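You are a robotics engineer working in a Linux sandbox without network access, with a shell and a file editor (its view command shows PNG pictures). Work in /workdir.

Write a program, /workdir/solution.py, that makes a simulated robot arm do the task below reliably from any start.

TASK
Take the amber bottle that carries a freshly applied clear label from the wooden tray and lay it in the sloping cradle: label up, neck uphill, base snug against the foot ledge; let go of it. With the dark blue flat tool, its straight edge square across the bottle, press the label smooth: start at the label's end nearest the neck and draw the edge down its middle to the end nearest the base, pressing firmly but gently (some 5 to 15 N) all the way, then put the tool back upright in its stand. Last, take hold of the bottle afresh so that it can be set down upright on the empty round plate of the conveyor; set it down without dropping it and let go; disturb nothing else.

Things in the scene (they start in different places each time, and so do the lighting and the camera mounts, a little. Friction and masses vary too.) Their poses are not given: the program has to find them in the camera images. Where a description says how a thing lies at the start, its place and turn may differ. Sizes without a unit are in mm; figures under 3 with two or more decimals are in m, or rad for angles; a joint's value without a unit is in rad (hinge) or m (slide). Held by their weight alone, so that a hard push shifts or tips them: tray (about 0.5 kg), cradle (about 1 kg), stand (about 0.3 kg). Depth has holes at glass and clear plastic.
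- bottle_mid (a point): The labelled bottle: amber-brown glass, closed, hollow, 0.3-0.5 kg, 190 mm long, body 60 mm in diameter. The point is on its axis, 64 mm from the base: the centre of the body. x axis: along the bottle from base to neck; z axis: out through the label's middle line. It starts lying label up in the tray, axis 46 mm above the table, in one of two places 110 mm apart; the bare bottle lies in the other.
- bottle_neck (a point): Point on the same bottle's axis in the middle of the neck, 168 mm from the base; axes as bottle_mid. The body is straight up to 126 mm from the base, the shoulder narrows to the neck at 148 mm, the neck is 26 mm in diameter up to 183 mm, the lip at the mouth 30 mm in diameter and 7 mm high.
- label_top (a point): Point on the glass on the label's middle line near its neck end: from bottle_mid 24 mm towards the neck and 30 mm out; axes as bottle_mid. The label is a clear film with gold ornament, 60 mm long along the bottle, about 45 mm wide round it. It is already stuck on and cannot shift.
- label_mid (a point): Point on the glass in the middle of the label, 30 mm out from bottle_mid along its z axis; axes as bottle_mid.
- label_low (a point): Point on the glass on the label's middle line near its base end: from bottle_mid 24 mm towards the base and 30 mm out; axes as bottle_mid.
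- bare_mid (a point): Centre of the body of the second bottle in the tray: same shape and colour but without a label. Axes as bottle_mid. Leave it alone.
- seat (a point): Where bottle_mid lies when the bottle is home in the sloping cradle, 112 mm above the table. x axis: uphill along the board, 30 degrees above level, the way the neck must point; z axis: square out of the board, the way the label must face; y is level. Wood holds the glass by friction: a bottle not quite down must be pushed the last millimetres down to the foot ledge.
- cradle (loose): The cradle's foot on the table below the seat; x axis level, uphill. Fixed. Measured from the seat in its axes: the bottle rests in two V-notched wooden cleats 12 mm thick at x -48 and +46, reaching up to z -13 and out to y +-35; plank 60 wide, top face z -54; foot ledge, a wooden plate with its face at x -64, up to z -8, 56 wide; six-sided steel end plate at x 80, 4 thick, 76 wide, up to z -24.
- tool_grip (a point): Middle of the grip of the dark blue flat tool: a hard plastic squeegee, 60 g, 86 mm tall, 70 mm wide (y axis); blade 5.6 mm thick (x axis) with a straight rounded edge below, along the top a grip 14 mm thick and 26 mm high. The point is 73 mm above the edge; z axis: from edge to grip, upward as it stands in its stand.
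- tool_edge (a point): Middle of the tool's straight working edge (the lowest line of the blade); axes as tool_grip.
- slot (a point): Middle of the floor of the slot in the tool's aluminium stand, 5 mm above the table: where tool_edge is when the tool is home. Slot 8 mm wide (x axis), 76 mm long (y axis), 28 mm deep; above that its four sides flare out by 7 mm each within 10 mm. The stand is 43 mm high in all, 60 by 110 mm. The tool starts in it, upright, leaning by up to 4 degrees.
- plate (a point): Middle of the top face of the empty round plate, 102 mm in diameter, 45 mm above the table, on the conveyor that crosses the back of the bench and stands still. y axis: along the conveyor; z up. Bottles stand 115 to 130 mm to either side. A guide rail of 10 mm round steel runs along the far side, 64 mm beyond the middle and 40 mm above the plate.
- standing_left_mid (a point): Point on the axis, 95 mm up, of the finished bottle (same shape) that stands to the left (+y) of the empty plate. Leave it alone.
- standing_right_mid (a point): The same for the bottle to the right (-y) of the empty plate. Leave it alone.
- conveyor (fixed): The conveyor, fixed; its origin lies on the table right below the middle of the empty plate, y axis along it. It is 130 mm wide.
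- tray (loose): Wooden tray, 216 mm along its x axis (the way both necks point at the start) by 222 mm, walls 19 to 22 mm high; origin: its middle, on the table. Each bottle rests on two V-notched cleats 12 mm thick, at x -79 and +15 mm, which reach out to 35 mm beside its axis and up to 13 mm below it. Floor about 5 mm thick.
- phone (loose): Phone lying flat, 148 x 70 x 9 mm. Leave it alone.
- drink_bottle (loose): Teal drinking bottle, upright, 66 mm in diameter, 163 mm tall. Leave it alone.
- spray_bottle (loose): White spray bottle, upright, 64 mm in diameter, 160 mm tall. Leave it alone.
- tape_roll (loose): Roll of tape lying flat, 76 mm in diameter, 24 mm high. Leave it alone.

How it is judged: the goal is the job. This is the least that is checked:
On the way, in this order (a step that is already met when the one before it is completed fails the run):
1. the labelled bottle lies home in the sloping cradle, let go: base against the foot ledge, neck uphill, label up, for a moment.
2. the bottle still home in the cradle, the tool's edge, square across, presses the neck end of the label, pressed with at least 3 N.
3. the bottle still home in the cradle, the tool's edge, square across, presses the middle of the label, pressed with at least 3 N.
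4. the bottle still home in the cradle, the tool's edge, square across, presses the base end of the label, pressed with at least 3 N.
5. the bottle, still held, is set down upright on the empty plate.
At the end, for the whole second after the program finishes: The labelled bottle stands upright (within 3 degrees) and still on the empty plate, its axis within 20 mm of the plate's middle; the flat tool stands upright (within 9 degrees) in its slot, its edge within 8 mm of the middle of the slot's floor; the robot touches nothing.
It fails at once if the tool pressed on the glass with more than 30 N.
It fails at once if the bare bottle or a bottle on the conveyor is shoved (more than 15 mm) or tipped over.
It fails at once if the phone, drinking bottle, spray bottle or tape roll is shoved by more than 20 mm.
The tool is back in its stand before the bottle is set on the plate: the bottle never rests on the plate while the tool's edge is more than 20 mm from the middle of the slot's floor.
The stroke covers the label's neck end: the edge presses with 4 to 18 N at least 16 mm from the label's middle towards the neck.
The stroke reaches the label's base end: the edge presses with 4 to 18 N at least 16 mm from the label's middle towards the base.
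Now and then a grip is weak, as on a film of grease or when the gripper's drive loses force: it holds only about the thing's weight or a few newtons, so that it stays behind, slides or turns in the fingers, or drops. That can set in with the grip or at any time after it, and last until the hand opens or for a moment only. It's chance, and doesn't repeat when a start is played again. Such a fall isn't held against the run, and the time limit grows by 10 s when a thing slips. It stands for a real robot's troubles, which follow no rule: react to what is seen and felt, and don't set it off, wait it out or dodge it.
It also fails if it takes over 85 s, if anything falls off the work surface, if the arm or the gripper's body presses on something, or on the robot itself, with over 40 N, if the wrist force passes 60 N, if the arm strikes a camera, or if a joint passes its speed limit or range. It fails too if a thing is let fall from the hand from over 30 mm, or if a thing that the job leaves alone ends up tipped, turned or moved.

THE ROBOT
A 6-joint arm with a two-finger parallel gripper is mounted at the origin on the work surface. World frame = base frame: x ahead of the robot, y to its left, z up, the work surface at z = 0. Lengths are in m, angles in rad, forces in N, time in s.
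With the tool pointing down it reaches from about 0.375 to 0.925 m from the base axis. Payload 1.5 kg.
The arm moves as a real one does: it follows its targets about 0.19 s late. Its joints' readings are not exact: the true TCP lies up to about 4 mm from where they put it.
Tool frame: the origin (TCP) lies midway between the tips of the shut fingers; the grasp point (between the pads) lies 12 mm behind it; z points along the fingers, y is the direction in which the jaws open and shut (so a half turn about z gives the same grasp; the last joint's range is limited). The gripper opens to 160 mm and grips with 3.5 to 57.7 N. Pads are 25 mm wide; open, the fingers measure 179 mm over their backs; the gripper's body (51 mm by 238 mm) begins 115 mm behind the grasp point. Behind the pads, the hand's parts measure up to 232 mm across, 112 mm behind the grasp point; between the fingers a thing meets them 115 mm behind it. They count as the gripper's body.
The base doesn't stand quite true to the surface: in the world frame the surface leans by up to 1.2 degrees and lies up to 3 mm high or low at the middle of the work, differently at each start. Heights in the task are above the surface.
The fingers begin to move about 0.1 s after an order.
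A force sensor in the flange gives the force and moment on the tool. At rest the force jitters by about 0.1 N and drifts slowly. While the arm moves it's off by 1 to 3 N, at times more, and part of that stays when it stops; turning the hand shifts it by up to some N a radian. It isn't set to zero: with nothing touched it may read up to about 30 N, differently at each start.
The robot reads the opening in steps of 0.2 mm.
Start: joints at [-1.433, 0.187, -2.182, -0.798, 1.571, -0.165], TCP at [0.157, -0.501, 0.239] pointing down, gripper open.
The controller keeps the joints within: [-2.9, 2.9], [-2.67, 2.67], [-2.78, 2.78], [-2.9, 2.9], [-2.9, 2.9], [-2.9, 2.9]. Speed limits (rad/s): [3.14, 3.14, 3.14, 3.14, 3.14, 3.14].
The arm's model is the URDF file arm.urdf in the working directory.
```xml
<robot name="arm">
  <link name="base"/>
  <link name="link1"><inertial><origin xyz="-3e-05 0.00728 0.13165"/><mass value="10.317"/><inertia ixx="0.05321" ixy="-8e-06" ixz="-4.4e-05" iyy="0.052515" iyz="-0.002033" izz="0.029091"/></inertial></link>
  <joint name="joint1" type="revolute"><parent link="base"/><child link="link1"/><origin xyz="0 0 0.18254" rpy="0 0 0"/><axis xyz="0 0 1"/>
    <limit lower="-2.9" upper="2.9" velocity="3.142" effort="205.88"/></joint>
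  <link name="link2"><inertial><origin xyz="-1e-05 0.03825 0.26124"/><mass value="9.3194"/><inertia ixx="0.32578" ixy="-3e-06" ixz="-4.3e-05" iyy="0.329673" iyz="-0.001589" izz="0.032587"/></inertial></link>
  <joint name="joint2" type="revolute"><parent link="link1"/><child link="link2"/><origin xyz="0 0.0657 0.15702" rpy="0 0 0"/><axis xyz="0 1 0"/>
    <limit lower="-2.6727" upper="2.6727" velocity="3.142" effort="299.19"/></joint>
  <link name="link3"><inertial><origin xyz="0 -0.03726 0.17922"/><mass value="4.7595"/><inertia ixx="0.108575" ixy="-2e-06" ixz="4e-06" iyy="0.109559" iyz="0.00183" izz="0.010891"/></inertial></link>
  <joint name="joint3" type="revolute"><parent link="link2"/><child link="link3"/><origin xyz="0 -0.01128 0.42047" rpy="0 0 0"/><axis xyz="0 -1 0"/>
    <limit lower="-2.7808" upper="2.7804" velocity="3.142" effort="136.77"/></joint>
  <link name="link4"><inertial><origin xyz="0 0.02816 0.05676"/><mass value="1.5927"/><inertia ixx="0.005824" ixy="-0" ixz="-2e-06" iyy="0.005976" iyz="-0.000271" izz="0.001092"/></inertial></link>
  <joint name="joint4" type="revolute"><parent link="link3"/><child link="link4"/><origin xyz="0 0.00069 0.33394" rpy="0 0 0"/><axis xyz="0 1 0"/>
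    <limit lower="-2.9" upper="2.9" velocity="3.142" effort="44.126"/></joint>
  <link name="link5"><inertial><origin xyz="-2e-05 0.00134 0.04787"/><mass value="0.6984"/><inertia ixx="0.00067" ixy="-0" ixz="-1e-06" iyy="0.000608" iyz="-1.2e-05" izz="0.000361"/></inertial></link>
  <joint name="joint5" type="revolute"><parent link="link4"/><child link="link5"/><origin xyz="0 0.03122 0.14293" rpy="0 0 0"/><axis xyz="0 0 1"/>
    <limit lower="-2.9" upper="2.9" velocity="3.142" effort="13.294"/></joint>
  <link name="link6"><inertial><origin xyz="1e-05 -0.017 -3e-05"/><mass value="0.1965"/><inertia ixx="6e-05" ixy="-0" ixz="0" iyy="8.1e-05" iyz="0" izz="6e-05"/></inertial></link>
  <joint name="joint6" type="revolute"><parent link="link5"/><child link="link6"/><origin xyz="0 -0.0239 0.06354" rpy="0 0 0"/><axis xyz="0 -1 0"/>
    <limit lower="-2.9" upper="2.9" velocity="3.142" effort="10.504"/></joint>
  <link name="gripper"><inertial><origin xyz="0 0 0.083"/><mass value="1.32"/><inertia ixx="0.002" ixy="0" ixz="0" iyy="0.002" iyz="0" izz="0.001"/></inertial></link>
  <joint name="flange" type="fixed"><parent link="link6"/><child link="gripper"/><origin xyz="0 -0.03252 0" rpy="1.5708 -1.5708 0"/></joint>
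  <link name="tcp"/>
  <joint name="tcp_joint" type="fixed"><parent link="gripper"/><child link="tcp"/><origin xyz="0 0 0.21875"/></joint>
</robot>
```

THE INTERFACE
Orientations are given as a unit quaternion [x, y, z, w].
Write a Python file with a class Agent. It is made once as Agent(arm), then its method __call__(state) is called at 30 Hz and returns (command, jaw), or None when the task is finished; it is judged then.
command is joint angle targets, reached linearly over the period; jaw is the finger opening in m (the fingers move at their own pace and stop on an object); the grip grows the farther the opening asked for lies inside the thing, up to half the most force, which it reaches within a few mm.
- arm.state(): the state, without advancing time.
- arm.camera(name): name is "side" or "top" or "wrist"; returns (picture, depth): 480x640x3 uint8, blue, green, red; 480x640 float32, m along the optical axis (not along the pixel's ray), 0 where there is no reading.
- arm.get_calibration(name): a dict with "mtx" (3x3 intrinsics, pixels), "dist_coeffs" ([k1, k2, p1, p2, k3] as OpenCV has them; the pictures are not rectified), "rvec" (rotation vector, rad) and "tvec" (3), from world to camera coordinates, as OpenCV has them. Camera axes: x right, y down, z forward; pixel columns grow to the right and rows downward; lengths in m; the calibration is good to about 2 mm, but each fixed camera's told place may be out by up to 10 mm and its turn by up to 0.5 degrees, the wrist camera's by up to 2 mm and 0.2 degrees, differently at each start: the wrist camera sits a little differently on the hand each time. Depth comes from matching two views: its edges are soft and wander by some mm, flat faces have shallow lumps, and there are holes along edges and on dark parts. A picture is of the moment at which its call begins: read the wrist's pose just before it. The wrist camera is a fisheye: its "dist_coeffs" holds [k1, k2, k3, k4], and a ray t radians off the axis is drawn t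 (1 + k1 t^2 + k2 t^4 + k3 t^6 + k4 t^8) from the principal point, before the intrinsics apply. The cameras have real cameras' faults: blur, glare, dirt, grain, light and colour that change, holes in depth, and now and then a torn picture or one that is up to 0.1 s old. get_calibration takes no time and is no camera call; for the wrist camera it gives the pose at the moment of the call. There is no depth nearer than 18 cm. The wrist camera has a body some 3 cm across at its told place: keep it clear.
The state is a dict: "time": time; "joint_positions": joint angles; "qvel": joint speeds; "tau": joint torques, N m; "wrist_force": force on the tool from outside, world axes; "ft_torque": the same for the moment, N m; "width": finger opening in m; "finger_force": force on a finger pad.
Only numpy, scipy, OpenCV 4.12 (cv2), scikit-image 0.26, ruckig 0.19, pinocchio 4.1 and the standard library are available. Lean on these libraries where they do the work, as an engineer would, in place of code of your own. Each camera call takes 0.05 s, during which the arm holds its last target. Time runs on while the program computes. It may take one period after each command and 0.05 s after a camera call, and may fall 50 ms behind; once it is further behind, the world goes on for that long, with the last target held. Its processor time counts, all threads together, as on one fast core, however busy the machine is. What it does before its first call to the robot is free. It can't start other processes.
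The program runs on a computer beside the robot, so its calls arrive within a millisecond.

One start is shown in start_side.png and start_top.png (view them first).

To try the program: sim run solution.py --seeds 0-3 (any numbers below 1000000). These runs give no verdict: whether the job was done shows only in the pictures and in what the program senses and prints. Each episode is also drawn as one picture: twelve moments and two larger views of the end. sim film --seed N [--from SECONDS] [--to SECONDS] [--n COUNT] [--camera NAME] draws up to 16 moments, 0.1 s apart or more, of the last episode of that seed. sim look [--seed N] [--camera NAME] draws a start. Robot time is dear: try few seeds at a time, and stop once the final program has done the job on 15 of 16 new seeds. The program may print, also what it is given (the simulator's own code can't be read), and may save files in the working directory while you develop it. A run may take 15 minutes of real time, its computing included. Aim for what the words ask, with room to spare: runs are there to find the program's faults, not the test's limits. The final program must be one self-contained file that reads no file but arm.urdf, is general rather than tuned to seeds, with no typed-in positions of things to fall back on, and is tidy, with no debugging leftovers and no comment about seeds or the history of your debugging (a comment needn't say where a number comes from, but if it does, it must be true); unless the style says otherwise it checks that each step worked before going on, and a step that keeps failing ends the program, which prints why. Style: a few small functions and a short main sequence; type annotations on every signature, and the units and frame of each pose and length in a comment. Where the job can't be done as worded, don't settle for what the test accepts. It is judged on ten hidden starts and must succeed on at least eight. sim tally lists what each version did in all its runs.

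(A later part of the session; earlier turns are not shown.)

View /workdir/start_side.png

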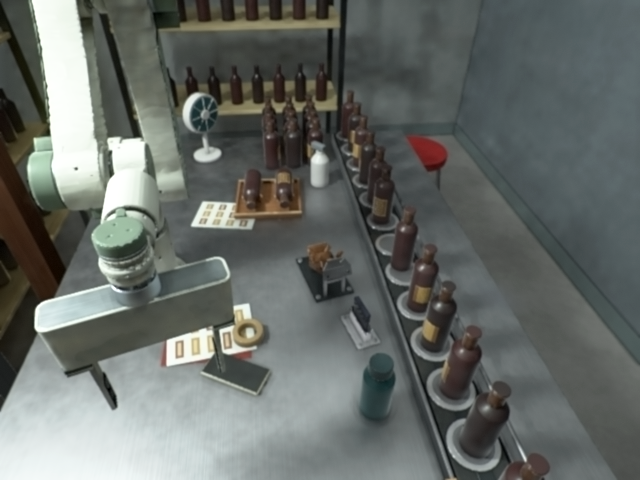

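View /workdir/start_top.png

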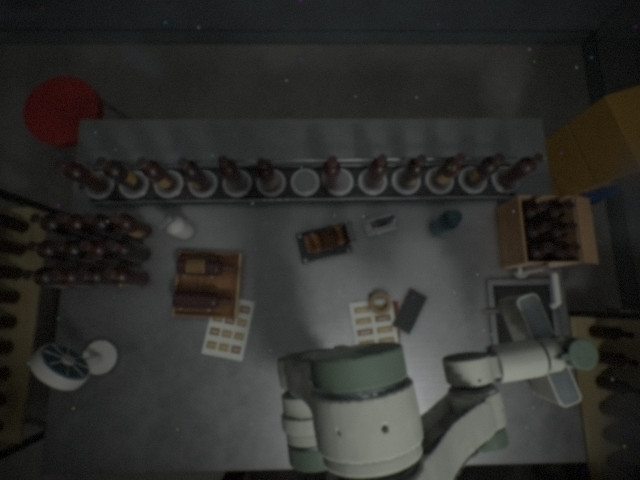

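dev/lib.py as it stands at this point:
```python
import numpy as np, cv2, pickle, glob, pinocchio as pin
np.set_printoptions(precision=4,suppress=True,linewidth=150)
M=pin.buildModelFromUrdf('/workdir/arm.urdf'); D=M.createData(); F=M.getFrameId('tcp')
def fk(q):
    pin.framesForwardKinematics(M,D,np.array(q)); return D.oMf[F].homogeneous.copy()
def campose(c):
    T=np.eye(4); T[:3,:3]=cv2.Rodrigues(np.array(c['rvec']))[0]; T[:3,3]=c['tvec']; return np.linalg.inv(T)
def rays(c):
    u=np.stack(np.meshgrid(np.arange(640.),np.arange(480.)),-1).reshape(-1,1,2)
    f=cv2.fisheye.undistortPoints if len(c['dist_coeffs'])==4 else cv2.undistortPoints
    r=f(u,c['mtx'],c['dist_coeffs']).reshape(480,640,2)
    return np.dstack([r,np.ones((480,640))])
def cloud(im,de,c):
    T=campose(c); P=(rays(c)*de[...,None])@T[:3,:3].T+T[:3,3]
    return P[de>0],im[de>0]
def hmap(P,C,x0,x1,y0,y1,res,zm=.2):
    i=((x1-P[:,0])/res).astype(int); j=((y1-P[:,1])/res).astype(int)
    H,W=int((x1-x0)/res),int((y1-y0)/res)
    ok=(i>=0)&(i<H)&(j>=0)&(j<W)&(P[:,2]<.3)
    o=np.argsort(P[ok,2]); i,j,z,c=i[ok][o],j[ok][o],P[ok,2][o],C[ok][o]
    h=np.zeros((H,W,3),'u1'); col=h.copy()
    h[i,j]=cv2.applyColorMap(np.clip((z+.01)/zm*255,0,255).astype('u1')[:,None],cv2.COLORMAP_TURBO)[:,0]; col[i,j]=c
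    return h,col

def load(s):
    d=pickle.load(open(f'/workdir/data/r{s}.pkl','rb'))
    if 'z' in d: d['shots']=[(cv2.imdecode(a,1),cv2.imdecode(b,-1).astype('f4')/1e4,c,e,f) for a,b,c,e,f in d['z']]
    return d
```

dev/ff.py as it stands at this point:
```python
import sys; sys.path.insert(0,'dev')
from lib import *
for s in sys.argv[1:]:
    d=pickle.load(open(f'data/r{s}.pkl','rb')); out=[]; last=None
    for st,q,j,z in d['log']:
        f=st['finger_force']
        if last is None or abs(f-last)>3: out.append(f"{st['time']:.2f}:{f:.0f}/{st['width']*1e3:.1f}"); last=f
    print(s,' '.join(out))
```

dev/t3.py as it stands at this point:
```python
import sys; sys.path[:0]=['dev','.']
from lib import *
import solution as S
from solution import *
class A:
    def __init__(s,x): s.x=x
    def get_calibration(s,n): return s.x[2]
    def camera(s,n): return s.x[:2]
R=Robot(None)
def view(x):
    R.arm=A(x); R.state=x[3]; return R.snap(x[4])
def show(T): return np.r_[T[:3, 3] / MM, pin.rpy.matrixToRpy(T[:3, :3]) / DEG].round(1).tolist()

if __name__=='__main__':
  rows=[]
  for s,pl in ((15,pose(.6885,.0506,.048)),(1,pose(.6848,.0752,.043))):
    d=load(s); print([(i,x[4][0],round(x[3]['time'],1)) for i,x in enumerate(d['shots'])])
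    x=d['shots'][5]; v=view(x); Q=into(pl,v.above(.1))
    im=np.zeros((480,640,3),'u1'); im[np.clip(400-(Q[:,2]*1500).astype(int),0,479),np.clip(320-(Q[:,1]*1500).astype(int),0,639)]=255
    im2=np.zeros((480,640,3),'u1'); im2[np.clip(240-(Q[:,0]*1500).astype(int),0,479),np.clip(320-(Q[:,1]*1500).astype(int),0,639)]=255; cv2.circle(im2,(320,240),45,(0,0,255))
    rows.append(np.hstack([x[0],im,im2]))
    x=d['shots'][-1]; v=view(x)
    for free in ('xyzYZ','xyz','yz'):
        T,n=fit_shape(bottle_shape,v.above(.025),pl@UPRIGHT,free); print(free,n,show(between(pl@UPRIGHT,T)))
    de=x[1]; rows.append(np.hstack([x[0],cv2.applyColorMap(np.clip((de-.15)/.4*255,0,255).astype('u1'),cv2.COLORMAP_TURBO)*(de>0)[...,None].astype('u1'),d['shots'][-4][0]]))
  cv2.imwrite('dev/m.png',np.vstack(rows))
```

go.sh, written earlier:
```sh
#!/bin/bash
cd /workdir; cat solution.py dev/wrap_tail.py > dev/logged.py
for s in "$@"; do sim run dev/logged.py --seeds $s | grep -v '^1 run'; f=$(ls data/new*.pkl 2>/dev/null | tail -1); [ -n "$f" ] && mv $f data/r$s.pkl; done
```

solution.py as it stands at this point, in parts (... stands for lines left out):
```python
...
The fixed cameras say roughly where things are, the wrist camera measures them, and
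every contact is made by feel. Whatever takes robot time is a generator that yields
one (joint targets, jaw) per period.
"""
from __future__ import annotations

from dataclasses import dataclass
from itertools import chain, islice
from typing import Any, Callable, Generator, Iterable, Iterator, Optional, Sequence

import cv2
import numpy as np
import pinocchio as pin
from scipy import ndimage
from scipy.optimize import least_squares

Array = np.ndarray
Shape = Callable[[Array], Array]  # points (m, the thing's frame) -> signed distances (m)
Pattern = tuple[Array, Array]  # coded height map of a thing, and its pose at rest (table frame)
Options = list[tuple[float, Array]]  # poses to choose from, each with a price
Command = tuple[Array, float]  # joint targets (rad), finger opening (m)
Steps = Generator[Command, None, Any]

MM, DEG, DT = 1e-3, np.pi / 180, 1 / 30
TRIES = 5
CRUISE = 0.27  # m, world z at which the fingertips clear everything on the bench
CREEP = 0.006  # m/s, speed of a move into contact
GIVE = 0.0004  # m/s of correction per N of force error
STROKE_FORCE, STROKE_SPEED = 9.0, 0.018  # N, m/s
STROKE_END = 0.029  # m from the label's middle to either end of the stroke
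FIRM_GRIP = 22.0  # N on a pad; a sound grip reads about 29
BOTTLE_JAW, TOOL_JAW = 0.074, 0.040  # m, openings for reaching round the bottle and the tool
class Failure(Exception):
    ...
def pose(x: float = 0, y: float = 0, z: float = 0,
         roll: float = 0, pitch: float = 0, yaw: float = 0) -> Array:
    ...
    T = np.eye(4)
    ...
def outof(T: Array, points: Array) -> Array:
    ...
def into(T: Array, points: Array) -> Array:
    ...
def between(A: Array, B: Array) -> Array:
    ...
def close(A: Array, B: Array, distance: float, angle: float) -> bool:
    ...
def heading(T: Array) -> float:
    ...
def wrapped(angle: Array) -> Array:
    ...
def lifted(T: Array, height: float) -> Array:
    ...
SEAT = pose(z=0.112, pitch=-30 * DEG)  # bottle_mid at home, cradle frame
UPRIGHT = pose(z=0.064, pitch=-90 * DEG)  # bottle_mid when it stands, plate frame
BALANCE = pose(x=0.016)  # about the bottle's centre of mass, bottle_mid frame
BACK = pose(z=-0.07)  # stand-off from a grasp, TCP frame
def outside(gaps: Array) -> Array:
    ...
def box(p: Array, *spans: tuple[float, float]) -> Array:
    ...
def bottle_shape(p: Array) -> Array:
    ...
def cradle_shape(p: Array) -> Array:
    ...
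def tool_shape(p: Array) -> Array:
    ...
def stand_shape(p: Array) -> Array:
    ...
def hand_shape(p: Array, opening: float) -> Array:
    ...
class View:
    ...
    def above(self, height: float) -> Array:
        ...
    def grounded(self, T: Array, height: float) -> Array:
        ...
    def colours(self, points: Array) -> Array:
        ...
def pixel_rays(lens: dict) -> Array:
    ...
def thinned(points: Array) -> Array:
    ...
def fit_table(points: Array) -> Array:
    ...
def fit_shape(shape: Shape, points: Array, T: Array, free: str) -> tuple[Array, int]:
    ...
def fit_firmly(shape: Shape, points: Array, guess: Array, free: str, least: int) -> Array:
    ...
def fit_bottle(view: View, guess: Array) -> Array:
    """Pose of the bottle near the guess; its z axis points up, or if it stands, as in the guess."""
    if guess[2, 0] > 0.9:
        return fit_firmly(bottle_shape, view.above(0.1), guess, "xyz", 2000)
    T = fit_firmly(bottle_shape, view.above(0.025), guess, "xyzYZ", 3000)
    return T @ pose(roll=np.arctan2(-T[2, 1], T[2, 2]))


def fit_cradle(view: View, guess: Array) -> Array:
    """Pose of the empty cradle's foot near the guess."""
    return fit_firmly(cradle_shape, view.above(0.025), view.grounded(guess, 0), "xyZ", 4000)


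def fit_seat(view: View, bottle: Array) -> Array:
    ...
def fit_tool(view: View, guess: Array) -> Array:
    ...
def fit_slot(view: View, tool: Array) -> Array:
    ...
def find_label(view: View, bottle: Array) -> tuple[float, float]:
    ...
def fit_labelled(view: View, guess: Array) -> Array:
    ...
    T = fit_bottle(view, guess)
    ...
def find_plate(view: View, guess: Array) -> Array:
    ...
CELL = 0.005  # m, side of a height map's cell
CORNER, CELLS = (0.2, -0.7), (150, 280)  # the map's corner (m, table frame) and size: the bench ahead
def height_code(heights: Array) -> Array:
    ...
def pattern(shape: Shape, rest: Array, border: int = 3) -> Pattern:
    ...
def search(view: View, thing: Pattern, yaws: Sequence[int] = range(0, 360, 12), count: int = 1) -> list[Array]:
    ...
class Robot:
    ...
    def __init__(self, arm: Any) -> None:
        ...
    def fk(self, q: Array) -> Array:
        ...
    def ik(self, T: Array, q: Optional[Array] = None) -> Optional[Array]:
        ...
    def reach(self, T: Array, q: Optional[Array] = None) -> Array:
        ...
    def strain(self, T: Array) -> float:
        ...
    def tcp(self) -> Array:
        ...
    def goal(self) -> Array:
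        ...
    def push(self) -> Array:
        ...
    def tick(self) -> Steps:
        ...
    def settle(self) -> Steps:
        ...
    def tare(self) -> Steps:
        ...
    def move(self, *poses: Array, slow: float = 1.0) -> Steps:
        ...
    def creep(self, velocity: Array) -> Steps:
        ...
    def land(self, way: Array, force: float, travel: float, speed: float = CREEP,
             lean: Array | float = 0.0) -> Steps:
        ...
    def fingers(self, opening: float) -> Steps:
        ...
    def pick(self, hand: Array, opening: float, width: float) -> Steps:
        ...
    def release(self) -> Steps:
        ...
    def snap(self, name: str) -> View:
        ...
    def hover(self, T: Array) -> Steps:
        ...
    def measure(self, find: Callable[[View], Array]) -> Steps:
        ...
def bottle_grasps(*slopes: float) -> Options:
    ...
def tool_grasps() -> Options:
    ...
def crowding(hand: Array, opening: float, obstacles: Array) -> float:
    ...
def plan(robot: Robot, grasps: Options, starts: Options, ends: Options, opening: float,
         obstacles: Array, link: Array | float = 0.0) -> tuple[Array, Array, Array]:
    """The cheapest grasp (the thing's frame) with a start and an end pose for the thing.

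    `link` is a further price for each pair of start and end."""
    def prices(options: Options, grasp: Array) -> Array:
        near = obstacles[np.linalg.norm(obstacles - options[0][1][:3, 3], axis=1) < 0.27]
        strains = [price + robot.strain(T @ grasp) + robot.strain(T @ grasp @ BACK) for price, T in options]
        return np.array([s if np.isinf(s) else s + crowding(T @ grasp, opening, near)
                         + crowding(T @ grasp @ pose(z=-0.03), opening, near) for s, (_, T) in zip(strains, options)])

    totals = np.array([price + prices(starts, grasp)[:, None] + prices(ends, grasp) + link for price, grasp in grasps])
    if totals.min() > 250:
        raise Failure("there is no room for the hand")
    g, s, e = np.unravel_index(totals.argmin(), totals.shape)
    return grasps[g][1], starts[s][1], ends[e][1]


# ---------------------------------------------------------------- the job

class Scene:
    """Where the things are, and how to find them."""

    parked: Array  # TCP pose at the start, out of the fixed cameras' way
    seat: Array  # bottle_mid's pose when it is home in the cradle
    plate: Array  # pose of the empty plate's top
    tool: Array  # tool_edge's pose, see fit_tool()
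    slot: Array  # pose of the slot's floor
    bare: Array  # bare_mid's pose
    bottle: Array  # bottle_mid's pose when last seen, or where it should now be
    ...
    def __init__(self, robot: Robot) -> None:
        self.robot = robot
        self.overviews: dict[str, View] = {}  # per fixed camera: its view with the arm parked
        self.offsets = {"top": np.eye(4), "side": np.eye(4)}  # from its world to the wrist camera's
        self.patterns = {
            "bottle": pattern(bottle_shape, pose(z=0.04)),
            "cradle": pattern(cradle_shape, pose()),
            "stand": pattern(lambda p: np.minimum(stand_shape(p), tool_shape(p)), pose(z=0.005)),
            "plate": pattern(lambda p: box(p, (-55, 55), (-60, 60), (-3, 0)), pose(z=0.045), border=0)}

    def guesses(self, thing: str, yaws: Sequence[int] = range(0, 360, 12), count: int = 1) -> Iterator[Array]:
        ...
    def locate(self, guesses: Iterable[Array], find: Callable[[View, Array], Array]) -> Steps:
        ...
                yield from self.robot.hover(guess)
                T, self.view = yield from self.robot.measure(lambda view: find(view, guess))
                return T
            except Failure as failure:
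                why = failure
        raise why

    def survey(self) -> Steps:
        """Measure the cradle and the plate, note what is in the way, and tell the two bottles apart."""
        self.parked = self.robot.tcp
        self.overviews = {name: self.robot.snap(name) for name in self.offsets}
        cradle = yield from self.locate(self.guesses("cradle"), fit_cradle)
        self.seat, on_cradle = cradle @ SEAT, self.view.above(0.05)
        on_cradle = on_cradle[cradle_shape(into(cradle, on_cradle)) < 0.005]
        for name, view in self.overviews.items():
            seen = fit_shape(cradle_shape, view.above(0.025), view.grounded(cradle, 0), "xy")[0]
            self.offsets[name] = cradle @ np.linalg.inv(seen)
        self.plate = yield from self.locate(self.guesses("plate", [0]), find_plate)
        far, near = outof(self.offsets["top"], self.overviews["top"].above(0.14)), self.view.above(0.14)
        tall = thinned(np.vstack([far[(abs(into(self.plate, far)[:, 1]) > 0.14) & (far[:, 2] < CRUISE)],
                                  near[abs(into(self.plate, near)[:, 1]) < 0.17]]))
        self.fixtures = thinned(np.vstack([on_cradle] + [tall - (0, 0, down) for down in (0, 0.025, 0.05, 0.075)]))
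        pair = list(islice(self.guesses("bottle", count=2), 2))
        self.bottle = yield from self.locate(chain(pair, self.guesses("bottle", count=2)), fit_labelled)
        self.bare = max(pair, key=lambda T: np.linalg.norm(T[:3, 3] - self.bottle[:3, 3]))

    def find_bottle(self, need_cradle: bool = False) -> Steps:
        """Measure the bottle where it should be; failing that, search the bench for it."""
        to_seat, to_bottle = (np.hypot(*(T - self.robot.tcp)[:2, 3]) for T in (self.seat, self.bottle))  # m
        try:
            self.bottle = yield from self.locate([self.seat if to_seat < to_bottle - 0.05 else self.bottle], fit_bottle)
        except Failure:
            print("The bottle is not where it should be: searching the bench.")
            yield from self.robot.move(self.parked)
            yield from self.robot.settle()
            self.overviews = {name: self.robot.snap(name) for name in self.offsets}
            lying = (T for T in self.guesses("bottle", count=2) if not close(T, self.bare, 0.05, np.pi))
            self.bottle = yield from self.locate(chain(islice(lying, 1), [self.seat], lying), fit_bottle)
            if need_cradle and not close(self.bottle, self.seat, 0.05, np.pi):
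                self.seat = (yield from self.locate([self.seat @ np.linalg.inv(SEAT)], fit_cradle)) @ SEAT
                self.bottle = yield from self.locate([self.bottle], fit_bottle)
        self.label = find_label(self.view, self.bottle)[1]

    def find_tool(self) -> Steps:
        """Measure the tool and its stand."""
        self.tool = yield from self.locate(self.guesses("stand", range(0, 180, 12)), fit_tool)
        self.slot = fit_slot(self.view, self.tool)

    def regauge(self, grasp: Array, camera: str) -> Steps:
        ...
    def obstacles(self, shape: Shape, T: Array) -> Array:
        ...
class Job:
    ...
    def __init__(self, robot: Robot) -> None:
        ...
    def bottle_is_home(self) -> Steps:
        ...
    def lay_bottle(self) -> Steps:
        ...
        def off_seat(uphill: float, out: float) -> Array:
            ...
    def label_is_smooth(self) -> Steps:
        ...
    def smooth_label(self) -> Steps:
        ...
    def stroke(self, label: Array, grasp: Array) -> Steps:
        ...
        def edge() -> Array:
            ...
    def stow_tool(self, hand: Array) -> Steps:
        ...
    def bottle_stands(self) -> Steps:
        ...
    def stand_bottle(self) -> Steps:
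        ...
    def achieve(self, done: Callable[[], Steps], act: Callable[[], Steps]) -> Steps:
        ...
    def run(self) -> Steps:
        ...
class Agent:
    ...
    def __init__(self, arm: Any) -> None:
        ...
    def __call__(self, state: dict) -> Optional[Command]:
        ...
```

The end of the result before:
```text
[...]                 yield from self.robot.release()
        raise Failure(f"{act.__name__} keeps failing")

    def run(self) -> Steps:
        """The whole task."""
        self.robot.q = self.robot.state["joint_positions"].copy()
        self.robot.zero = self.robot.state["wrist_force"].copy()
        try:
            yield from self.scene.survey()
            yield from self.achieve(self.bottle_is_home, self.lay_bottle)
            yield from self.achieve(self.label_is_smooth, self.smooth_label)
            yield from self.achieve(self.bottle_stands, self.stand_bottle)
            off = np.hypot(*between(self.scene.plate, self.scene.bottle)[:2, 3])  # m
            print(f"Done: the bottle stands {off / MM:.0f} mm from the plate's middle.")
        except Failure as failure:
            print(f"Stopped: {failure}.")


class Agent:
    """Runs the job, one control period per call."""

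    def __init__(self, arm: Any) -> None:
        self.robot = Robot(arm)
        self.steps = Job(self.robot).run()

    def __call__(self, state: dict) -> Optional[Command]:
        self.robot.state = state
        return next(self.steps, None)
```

```bash
cd /workdir; python3 -c "
import sys; sys.path.insert(0,'dev')
from lib import *
d=load(11)['shots']; print([(i,x[4][0],round(x[3]['time'],1)) for i,x in enumerate(d)][:30])
w=[x for x in d if x[4]=='wrist']
a=[x for x in w if 12<x[3]['time']<13.5][-1]; b=[x for x in w if 23<x[3]['time']][0]; t=[x for x in d if x[4]=='top']
cv2.imwrite('dev/m.png',np.vstack([np.hstack([a[0],b[0]]),np.hstack([t[1][0],t[2][0]])]))"; python3 dev/ff.py 11
```

View /workdir/dev/m.png

```text
[(0, 't', 0.0), (1, 's', 0.1), (2, 'w', 2.2), (3, 'w', 2.3), (4, 'w', 3.8), (5, 'w', 3.9), (6, 'w', 5.8), (7, 'w', 5.9), (8, 'w', 6.5), (9, 'w', 6.6), (10, 'w', 12.9), (11, 'w', 12.9), (12, 't', 17.7), (13, 'w', 24.2), (14, 'w', 24.2), (15, 'w', 24.3), (16, 'w', 24.4), (17, 't', 26.4), (18, 's', 26.4), (19, 'w', 29.2), (20, 'w', 29.3), (21, 'w', 29.4), (22, 'w', 29.4), (23, 'w', 30.7), (24, 'w', 30.8), (25, 'w', 30.9), (26, 'w', 31.0), (27, 'w', 32.6), (28, 'w', 32.7), (29, 'w', 32.8)]
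11 0.00:0/159.9 9.40:29/59.6 10.80:0/61.8 15.74:29/59.1 22.09:0/61.3
```

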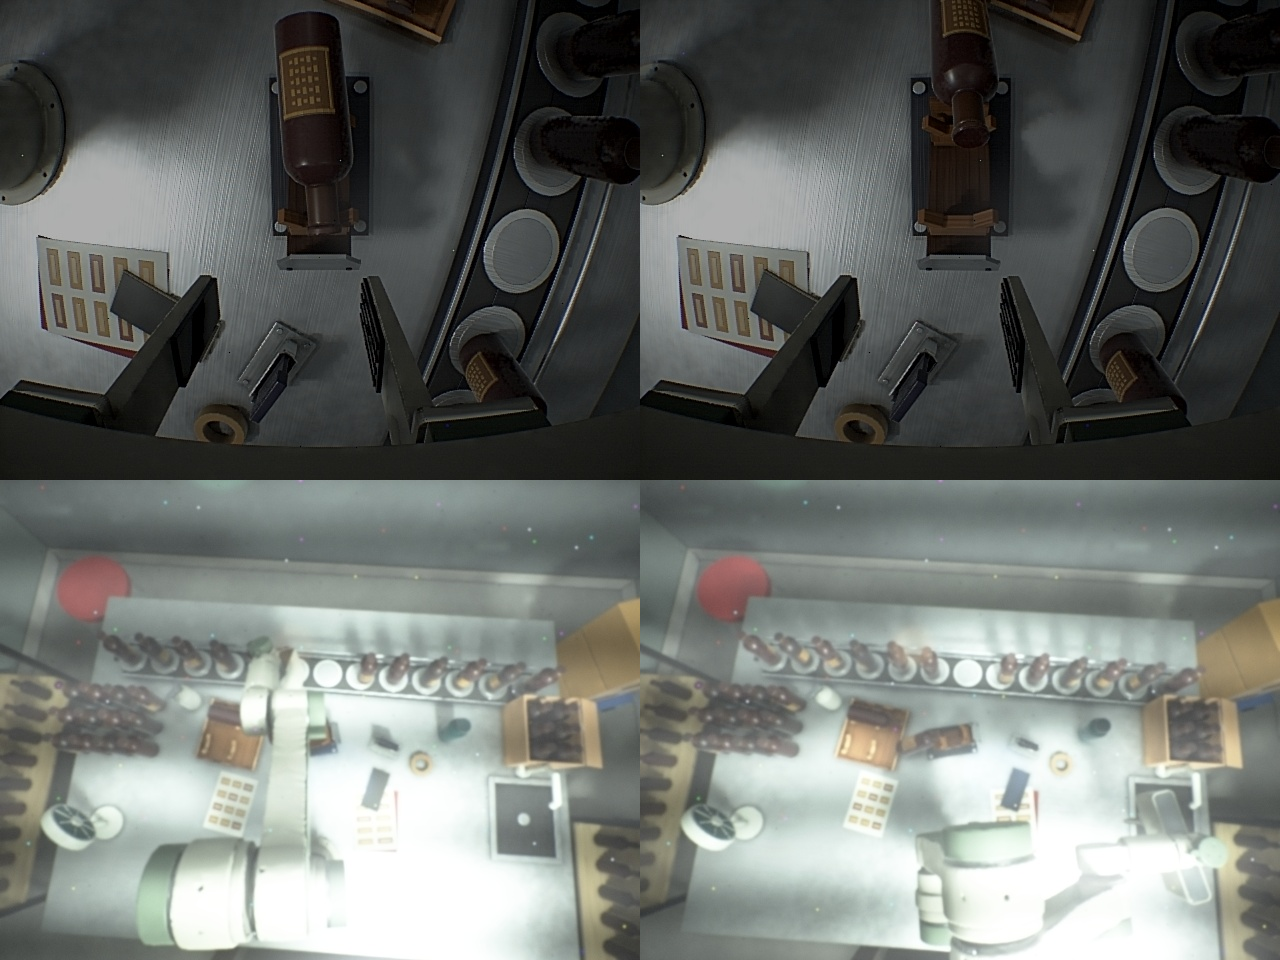

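```bash
cd /workdir; python3 - <<'E'
s=open('solution.py').read()
def rep(a,b):
    global s
    assert s.count(a)==1,a
    s=s.replace(a,b)
rep("from scipy.optimize import least_squares\n","from scipy.optimize import least_squares\nfrom scipy.spatial import KDTree\n")
rep('''    T = fit_firmly(bottle_shape, view.above(0.025), guess, "xyzYZ", 3000)
''','''    T = fit_firmly(bottle_shape, view.above(0.025), guess, "xyzYZ", 3000)
    local = into(T, view.points[::3])
    support = np.histogram(local[abs(bottle_shape(local)) < 2 * MM, 0], 6, (-0.06, 0.12))[0]
    if support.min() < 0.025 * support.sum():
        raise Failure("the bottle is not seen along its whole length")
''')
rep('''def fit_cradle(''','''def find_stray(now: View, before: View) -> Array:
    """Rough pose of the bottle as the largest thing that one camera sees now and did not before."""
    points = now.above(0.02)
    points = points[(KDTree(before.above(0.005)).query(points)[0] > 0.012) & (points[:, 2] < CRUISE)]
    if len(points) < 60:
        raise Failure("the bottle is nowhere to be seen")
    core = points[KDTree(points).query_ball_point(points, 0.05, return_length=True).argmax()]
    points = points[np.linalg.norm(points - core, axis=1) < 0.14]
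    axis = np.linalg.svd(points - points.mean(0), full_matrices=False)[2][0]
    starts = [pose(*points.mean(0), pitch=-np.arcsin(a[2]), yaw=np.arctan2(a[1], a[0])) @ pose(x, 0, -0.018)
              for a in (axis, -axis) for x in (0, -0.03)]
    return max((fit_shape(bottle_shape, points, T, "xyzYZ") for T in starts), key=lambda fit: fit[1])[0]


def fit_cradle(''')
rep("    bare: Array  # bare_mid's pose\n","")
rep("its view with the arm parked","its view at the start")
a=s.index("    def survey(self"); b=s.index("    def find_tool(")
s=s[:a]+'''    def survey(self) -> Steps:
        """Measure the cradle and the plate, note what is in the way, and find the labelled bottle."""
        self.parked = self.robot.tcp
        self.overviews = {name: self.robot.snap(name) for name in self.offsets}
        cradle = yield from self.locate(self.guesses("cradle"), fit_cradle)
        self.seat, on_cradle = cradle @ SEAT, self.view.above(0.05)
        for name, view in self.overviews.items():
            seen = fit_shape(cradle_shape, view.above(0.025), view.grounded(cradle, 0), "xy")[0]
            self.offsets[name] = cradle @ np.linalg.inv(seen)
        self.plate = yield from self.locate(self.guesses("plate", [0]), find_plate)
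        self.fixtures = thinned(np.vstack([on_cradle[cradle_shape(into(cradle, on_cradle)) < 0.005], self.columns()]))
        self.bottle = yield from self.locate(self.guesses("bottle", count=2), fit_labelled)

    def columns(self) -> Array:
        """Points (m, world) on and below the tops of tall things; near the plate, from the wrist view of it."""
        far, near = outof(self.offsets["top"], self.overviews["top"].above(0.14)), self.view.above(0.14)
        tops = np.vstack([far[(abs(into(self.plate, far)[:, 1]) > 0.14) & (far[:, 2] < CRUISE)],
                          near[abs(into(self.plate, near)[:, 1]) < 0.17]])
        return np.vstack([tops - (0, 0, down) for down in (0, 0.025, 0.05, 0.075)])

    def find_bottle(self, need_cradle: bool = False) -> Steps:
        """Measure the bottle where it should be, or in the cradle if the hand is there; else search for it."""
        to_seat, to_bottle = (np.hypot(*(T - self.robot.tcp)[:2, 3]) for T in (self.seat, self.bottle))  # m
        likely = self.seat if to_seat < to_bottle - 0.05 else self.bottle
        try:
            self.bottle = yield from self.locate([likely], fit_bottle)
        except Failure:
            print("The bottle is not where it should be: searching the bench.")
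            yield from self.robot.move(self.parked)
            yield from self.robot.settle()
            stray = self.offsets["top"] @ find_stray(self.robot.snap("top"), self.overviews["top"])
            if need_cradle and not close(stray, self.seat, 0.15, np.pi):  # the fall may have knocked it
                self.seat = (yield from self.locate([self.seat @ np.linalg.inv(SEAT)], fit_cradle)) @ SEAT
            self.bottle = yield from self.locate([stray, self.bottle], fit_bottle)
        self.label = find_label(self.view, self.bottle)[1]

'''+s[b:]
rep("from itertools import chain, islice\n","")
rep("pattern(bottle_shape, pose(z=0.04))","pattern(bottle_shape, pose(z=0.046))")
open('solution.py','w').write(s)
E
cat > dev/t7.py <<'E'
import sys; sys.path[:0]=['dev','.']
from t3 import *
import time
for s in (11,21,15,19):
    d=load(s)['shots']; t=[x for x in d if x[4]=='top' and abs(x[3]['joint_positions'][0]+1.43)<.05]
    t0=time.time(); T=find_stray(view(t[1]),view(t[0])); print(s,show(T),round(time.time()-t0,2))
    for x in d:
        if x[4]=='wrist' and x[3]['time']>12:
            try:
                v=view(x); b=fit_bottle(v,T); l=into(b,v.points[::3]); h=np.histogram(l[abs(bottle_shape(l))<.002,0],6,(-.06,.12))[0]; print('   ',x[3]['time'],show(b),(h/h.sum()).round(3),find_label(v,b)); break
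            except Failure as e: pass
d=load(11)['shots']; seat=pose(.425,.043,.1092,*np.radians([.8,-30.5,-78]))
try: fit_bottle(view(d[11]),seat); print('accepted!')
except Failure as e: print(e)
for s in (1,16,17,18,20):
    d=load(s)['shots']; top=view(d[0]); seat=fit_cradle(view(d[2]),search(top,pattern(cradle_shape,pose()))[0])@SEAT; G=search(top,pattern(bottle_shape,pose(z=.046)),count=2)+[seat]; o=[]
    for x in d[6:22]:
        if x[4]!='wrist': continue
        v=view(x); g=min(G,key=lambda T:np.linalg.norm(T[:2,3]-campose(x[2])[:2,3]))
        if np.linalg.norm(g[:2,3]-campose(x[2])[:2,3])>.04: continue
        b=fit_bottle(v,g); l=into(b,v.points[::3]); h=np.histogram(l[abs(bottle_shape(l))<.002,0],6,(-.06,.12))[0]; o.append(round(float(h.min()/h.sum()),3))
    print(s,o)
E
python3 dev/t7.py
```

```text
11 [390.6, 157.7, 58.1, -0.6, -37.5, -71.4] 0.11
    29.2 [401.1, 159.2, 57.0, 0.0, -36.5, -73.2] [0.151 0.174 0.182 0.202 0.197 0.094] (np.float64(0.977906976744186), -0.17453292519943295)
21 [599.0, -9.6, 36.5, -0.1, -0.1, -91.8] 0.09
    54.9417 [594.2, -19.1, 31.6, 0.0, -0.4, -91.9] [0.104 0.208 0.214 0.219 0.165 0.089] (np.float64(0.425968992248062), 1.3002702927357757)
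15 [483.2, 10.6, 29.1, 0.0, 0.3, 14.0] 0.08
    50.4417 [489.2, 6.4, 31.8, -0.0, -1.0, 12.9] [0.237 0.182 0.163 0.23  0.114 0.073] (np.float64(0.237984496124031), -1.2304571226560022)
19 [480.8, 31.1, 104.7, 0.1, -17.0, -95.1] 0.08
    20.05 [475.9, 22.5, 112.5, 0.0, -16.5, -96.3] [0.138 0.175 0.198 0.202 0.187 0.099] (np.float64(1.163953488372093), -0.162043931831386)
the bottle is not seen along its whole length
1 [0.073, 0.08, 0.08, 0.081, 0.107, 0.11, 0.104]
16 [0.087, 0.086, 0.083, 0.089, 0.082, 0.084, 0.082, 0.083, 0.109, 0.109]
17 [0.072, 0.085, 0.073, 0.073, 0.104, 0.103]
18 [0.083, 0.079, 0.081, 0.08, 0.079, 0.082, 0.104, 0.105, 0.106]
20 [0.086, 0.078, 0.087, 0.089, 0.081, 0.083, 0.084, 0.084, 0.112, 0.113]
```

```bash
cd /workdir; awk 'length>120{print FILENAME": "FNR": "length}' solution.py; wc -l solution.py; FAULT="[(1,1.15,1,0.07)]" dev/go.sh 11 | cut -c1-200; sed -n '1,/^# -* the job/p' solution.py | sed -n '/^# -* the robot/,$p'
```

```text
solution.py: 555: 121
solution.py: 711: 121
solution.py: 784: 123
866 solution.py
seed 11: ran (77.03 s, 2.22 s of it while the program computed)
  peaks (forces smoothed over 0.04 s; joint_speed as a share of its limit): {'wrist_N': 9.82, 'joint_speed': 0.75}
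  printed:
      5.9 survey ([425.1, 43.0, 109.2, 0.8, -30.5, -78.1], [675.1, -9.5, 45.0, -0.4, -0.8, 0.0])
      6.6 bottle_is_home (False, [-304.1, 26.0, 100.0, -12.8, 28.0, -24.7], 1)
      plan 1 5 5 clear mm [10, 14] q3 [-2.44, -2.62] [-26. -34.   4.] 0.09s
    Trouble in lay_bottle: the thing slipped out of the fingers.
      11.9 bottle_is_home (False, [-304.0, 26.9, 99.9, -12.9, 28.1, -24.8], 2)
      plan 1 5 5 clear mm [10, 15] q3 [-2.44, -2.6] [-26. -33.   4.] 0.10s
    The bottle has moved in the fingers: allowing for it.
      16.7 regauge ([3.1, 0.0, -11.3, 0.0, -1.3, 0.0], 377)
      19.1 land (True, 2.8, 3.0)
      22.4 land (True, 3.0, 4.1)
    Bottle in the cradle: 1.1 mm off the ledge, label rolled 10 degrees.
      24.6 bottle_is_home (False, [1.1, 0.0, 0.2, -1.1, 0.0, 0.0], 10)
      plan 1 5 4 clear mm [29, 29] q3 [-2.61, -2.48] [-39.  30.  12.] 0.07s
      29.2 regauge ([0.0, -0.0, 0.0, 0.0, 0.0, 0.0], 401)
      32.4 land (True, 3.9, 4.0)
      34.4 land (True, 5.3, 6.1)
    Bottle in the cradle: 0.8 mm off the ledge, label rolled 1 degrees.
      36.5 bottle_is_home (True, [0.8, 0.0, 0.8, -1.1, 0.1, 0.0], 1)
      38.2 label_is_smooth (False, [1.6, -0.0, 0.0, 0.0, 0.0, 0.0], [430.0, -237.8, 4.1, 0.2, 1.1, 159.4])
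      plan 8 0 1 clear mm [55, 102] q3 [-2.44, -2.52] [ 23.  12. 101.] 0.06s
      46.8 land (True, 6.9, 6.9)
    Stroke from +29 to -28 mm at 6.8 to 10.2 N.
      50.4 stroke True x 26.7 -27.6 peak 10.2 F (7.7, 9.4)
      56.6 land (False, 0.4, 0.8)
      58.1 land (True, 8.3, 8.6)
      60.6 label_is_smooth (True, [-1.3, 0.0, -0.0, 0.0, 0.0, 0.0], [431.7, -238.3, 4.2, 0.2, 1.1, 158.9])
      62.0 bottle_stands (False, [0.8, 0.0, 0.6, -1.1, 0.1, -0.1])
      plan 0 3 9 clear mm [21, 15] q3 [-2.52, -2.12] [  52.  132. -107.] 0.18s
      69.3 regauge ([-0.0, 0.0, 0.0, -0.0, 0.0, 0.0], 709)
      72.6 land (True, 5.8, 6.0)
      75.5 bottle_stands (True, [0.0, -0.8, 1.4, 0.0, 0.0, 0.0])
    Done: the bottle stands 2 mm from the plate's middle.
      counts {'cradxyZ': (9691, 9760), 'cradxy': (558, 571), 'bottxyzYZ': (8743, 11898), 'bottxyzY': (211, 709), 'toolxyzZ': (1043, 1102), 'stanx': (2628, 2631), 'bottxyz': (3587, 3649)}
seed 11 drawn, picture: /workdir/pics/film_37_11.png
# ---------------------------------------------------------------- the robot

class Robot:
    """Kinematics, motion, touch and cameras."""

    def __init__(self, arm: Any) -> None:
        self.arm = arm
        self.model = pin.buildModelFromUrdf("arm.urdf")
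        self.data, self.frame = self.model.createData(), self.model.getFrameId("tcp")
        self.rays: dict[str, Array] = {}
        self.state: dict = {}
        self.q = np.zeros(6)  # joint targets (rad)
        self.jaw = 0.16  # opening asked for (m)
        self.opening = 0.16  # opening that frees the thing last picked (m)
        self.held: Optional[float] = None  # width of the thing in the hand (m)
        self.zero = np.zeros(3)  # wrist force with nothing touched (N, world axes)

    def fk(self, q: Array) -> Array:
        """TCP pose at joint angles q."""
        pin.framesForwardKinematics(self.model, self.data, q)
        return self.data.oMf[self.frame].homogeneous

    def ik(self, T: Array, q: Optional[Array] = None) -> Optional[Array]:
        """Joint angles near q (default: elbow up, hand down) for TCP pose T; None if out of range."""
        if q is None:
            bearing = np.arctan2(T[1, 3], T[0, 3])
            q = np.array([bearing, 0.2, -2.2, -0.83, np.pi / 2, wrapped(bearing - np.arctan2(T[0, 1], -T[1, 1]))])
        for _ in range(25):
            now = self.fk(q)
            error = np.r_[T[:3, 3] - now[:3, 3], pin.log3(T[:3, :3] @ now[:3, :3].T)]
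            if abs(error).max() < 1e-6:
                return q if (abs(q) < self.model.upperPositionLimit - 0.04).all() else None
            J = pin.computeFrameJacobian(self.model, self.data, q, self.frame, pin.LOCAL_WORLD_ALIGNED)
            step = np.linalg.lstsq(J, error, rcond=None)[0]
            q = q + step / max(1, abs(step).max() / 0.4)
        return None

    def reach(self, T: Array, q: Optional[Array] = None) -> Array:
        """As ik(), for a pose that has to be within range."""
        q = self.ik(T, q)
        if q is None:
            raise Failure(f"the arm cannot reach {T[:3, 3].round(2)}")
        return q

    def strain(self, T: Array) -> float:
        """Price of TCP pose T for turning the hand far or folding the elbow tight; inf if out of range."""
        q = self.ik(T)
        if q is None or abs(q[5]) > 2.75:
            return np.inf
        return 0.5 * abs(q[5] - self.q[5]) + 40 * max(abs(q[2]) - 2.6, 0)

    @property
    def tcp(self) -> Array:
        """Measured TCP pose."""
        return self.fk(self.state["joint_positions"])

    @property
    def goal(self) -> Array:
        """Commanded TCP pose."""
        return self.fk(self.q)

    @property
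    def push(self) -> Array:
        """Force with which the hand pushes on things (N, world axes)."""
        return self.zero - self.state["wrist_force"]

    def tick(self) -> Steps:
        """Send the targets for one period; stop if the grip is lost or the hand is blocked."""
        before = np.linalg.norm(self.push)
        yield self.q, self.jaw
        if self.held is not None and abs(self.state["width"] - self.held) > 5 * MM:
            self.held = None
            raise Failure("the thing slipped out of the fingers")
        if np.linalg.norm(self.push) > 25 >= before:
            self.q = self.state["joint_positions"].copy()
            raise Failure("the hand ran into something")

    def settle(self) -> Steps:
        """Wait until the TCP has caught up with its target, for a second at most."""
        for _ in range(30):
            if close(self.tcp, self.goal, 1.2 * MM, DEG) and abs(self.state["qvel"]).max() < 0.02:
                return
            yield from self.tick()

    def tare(self) -> Steps:
        """Come to rest and take the wrist force as zero."""
        yield from self.settle()
        readings = []
        for _ in range(5):
            yield from self.tick()
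            readings.append(self.state["wrist_force"])
        self.zero = np.mean(readings, 0)

    def move(self, *poses: Array, slow: float = 1.0) -> Steps:
        """Move the TCP along straight lines through the poses, rounding the corners; `slow` stretches the time."""
        q, steps, last = self.q, np.zeros((0, 6)), 0
        for T in poses:
            start, p, turn = q, self.fk(q)[:3, 3], self.reach(T) - q
            length, angle = np.linalg.norm(T[:3, 3] - p), abs(turn).max()
            seconds = max(length / 0.4, np.sqrt(length / 0.3), angle / 1.05, np.sqrt(angle / 1.2))
            seconds *= slow * (0.82 if self.held is None else 1)
            u, path = np.linspace(0, 1, int(seconds / DT) + 2)[1:], [q]
            for s in u ** 3 * (10 - 15 * u + 6 * u * u):
                via = self.fk(start + s * turn)
                via[:3, 3] = p + s * (T[:3, 3] - p)
                path.append(self.reach(via, path[-1]))
            overlap = int(0.4 * min(last, len(u)))
            steps = np.pad(steps, ((0, len(u) - overlap), (0, 0)))
            steps[-len(u):] += np.diff(path, axis=0)
            q, last = path[-1], len(u)
        for step in steps:
            for _ in range(parts := int(abs(step).max() / (2.5 * DT)) + 1):  # at most 2.5 rad/s
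                self.q = self.q + step / parts
                yield from self.tick()

    def creep(self, velocity: Array) -> Steps:
        """Shift the target at `velocity` (m/s, world axes) for one period."""
        self.q = self.reach(pose(*velocity * DT) @ self.goal, self.q)
        yield from self.tick()

    def land(self, way: Array, force: float, travel: float, speed: float = CREEP,
             lean: Array | float = 0.0) -> Steps:
        """Creep along the unit vector `way` (world) until pushing with `force`; False after `travel` (m).

        Sideways the hand gives way, so as to push with no more than `lean` (N, world axes)."""
        start, firm = self.goal[:3, 3], 0
        for _ in range(int((travel / speed + 1.5) / DT)):
            along = self.push @ way
            firm = firm + 1 if along > 0.75 * force else 0
            if firm == 8 or (self.goal[:3, 3] - start) @ way > travel:
                break
            side = self.push - along * way - lean
            side *= max(1 - 1 / (np.linalg.norm(side) + 1e-9), 0)  # up to 1 N is taken for noise
            ahead = np.interp(along, [0.9, 1.7], [speed, GIVE * (force - along)])
            yield from self.creep(ahead * way - 3 * GIVE * side)
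        return firm == 8

    def fingers(self, opening: float) -> Steps:
        """Ask for an opening (m) and wait until the fingers have stopped."""
        self.held, self.jaw, widths = None, opening, []
        while len(widths) < 9 or (np.ptp(widths[-4:]) > 0.3 * MM and len(widths) < 60):
            yield from self.tick()
            widths.append(self.state["width"])

    def pick(self, hand: Array, opening: float, width: float) -> Steps:
        """Come down to TCP pose `hand` with the fingers at `opening` and grip a thing `width` thick (m)."""
        self.jaw = self.opening = opening
        yield from self.move(lifted(hand @ BACK, CRUISE), hand @ BACK)
        yield from self.move(hand, slow=2)
        yield from self.tare()
        yield from self.fingers(max(width - 0.014, 0))
        if abs(self.state["width"] - width) > 4 * MM or self.state["finger_force"] < FIRM_GRIP:
            raise Failure("the fingers got no firm hold")
        self.held = self.state["width"]

    def release(self) -> Steps:
        """Let go."""
        yield from self.fingers(self.opening)

    def snap(self, name: str) -> View:
        """Take a picture; keeps the points on the bench ahead and leaves out the fingers."""
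        lens = self.arm.get_calibration(name)
        picture, depth = self.arm.camera(name)
        if name not in self.rays:
            self.rays[name] = pixel_rays(lens)
        jump = cv2.dilate(depth, None) - cv2.erode(np.where(depth > 0, depth, 9), None)
        valid = (depth > 0) & (jump < 0.04 * depth)  # readings across an edge hang in mid-air
        points = (self.rays[name][valid] * depth[valid, None] - lens["tvec"]) @ cv2.Rodrigues(lens["rvec"])[0]
        x, y, z = points.T  # m, world
        points = points[(x > 0.2) & (x < 0.95) & (abs(y) < 0.7) & (z > -0.04) & (z < 0.4)]
        x, y, z = into(self.tcp, points).T  # m, TCP frame
        points = points[(abs(x) > 0.022) | (abs(y) < self.state["width"] / 2 - 0.004) | (abs(y) > 0.125) | (z > 0.012)]
        return View(picture, lens, fit_table(points), points)

    def hover(self, T: Array) -> Steps:
        """Back out, rise to cruising height and put the wrist camera over T, square with its axes."""
        options = [pose(*T[:2, 3], CRUISE, roll=np.pi, yaw=heading(T) + quarter * np.pi / 2) @ pose(-0.06, -0.012)
                   for quarter in range(4)]
        low = self.goal[2, 3] < CRUISE - 0.04
        way_out = [self.goal @ BACK, lifted(self.goal @ BACK, CRUISE)] if low else []
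        yield from self.move(*way_out, min(options, key=self.strain))

    def measure(self, find: Callable[[View], Array]) -> Steps:
        """The pose that `find` gives alike in two wrist pictures in a row, and the second view."""
        yield from self.settle()
        last, why = None, Failure("the pictures do not agree")
        for _ in range(4):
            try:
                view = self.snap("wrist")
                T = find(view)
                if last is not None and close(T, last, 2 * MM, 2 * DEG):
                    return T, view
                last = T
            except Failure as failure:
                why = failure
            yield from self.tick()
        raise why


# ---------------------------------------------------------------- choosing grasps

def bottle_grasps(*slopes: float) -> Options:
    """TCP poses (bottle_mid frame) with the hand `slopes` degrees off the neck's line, best first."""
    return [(abs(slope - slopes[0]) / 8, BALANCE @ pose(pitch=(90 - slope) * DEG) @ pose(z=-0.017, roll=np.pi, yaw=flip))
            for slope in slopes for flip in (0, np.pi)]


def tool_grasps() -> Options:
    """TCP poses (tool_edge frame) with the pads on the grip's flat faces."""
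    return [(abs(lean) / 10, pose(z=0.073, roll=lean * DEG) @ pose(z=-0.015, roll=np.pi, yaw=flip))
            for lean in range(-36, 37, 9) for flip in (-np.pi / 2, np.pi / 2)]


def crowding(hand: Array, opening: float, obstacles: Array) -> float:
    """Price of TCP pose `hand` for obstacle points (m, world) that are within 15 mm of the hand."""
    local = into(hand, obstacles)
    local = local[(abs(local[:, 0] - 0.02) < 0.1) & (abs(local[:, 1]) < 0.15) & (local[:, 2] < 0.015)]
    return float((np.maximum(1 - hand_shape(local, opening) / 0.015, 0) ** 3).sum())


def plan(robot: Robot, grasps: Options, starts: Options, ends: Options, opening: float,
         obstacles: Array, link: Array | float = 0.0) -> tuple[Array, Array, Array]:
    """The cheapest grasp (the thing's frame) with a start and an end pose for the thing.

    `link` is a further price for each pair of start and end."""
    def prices(options: Options, grasp: Array) -> Array:
        near = obstacles[np.linalg.norm(obstacles - options[0][1][:3, 3], axis=1) < 0.27]
        strains = [price + robot.strain(T @ grasp) + robot.strain(T @ grasp @ BACK) for price, T in options]
        return np.array([s if np.isinf(s) else s + crowding(T @ grasp, opening, near)
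                         + crowding(T @ grasp @ pose(z=-0.03), opening, near) for s, (_, T) in zip(strains, options)])

    totals = np.array([price + prices(starts, grasp)[:, None] + prices(ends, grasp) + link for price, grasp in grasps])
    if totals.min() > 250:
        raise Failure("there is no room for the hand")
    g, s, e = np.unravel_index(totals.argmin(), totals.shape)
    return grasps[g][1], starts[s][1], ends[e][1]


# ---------------------------------------------------------------- the job
```

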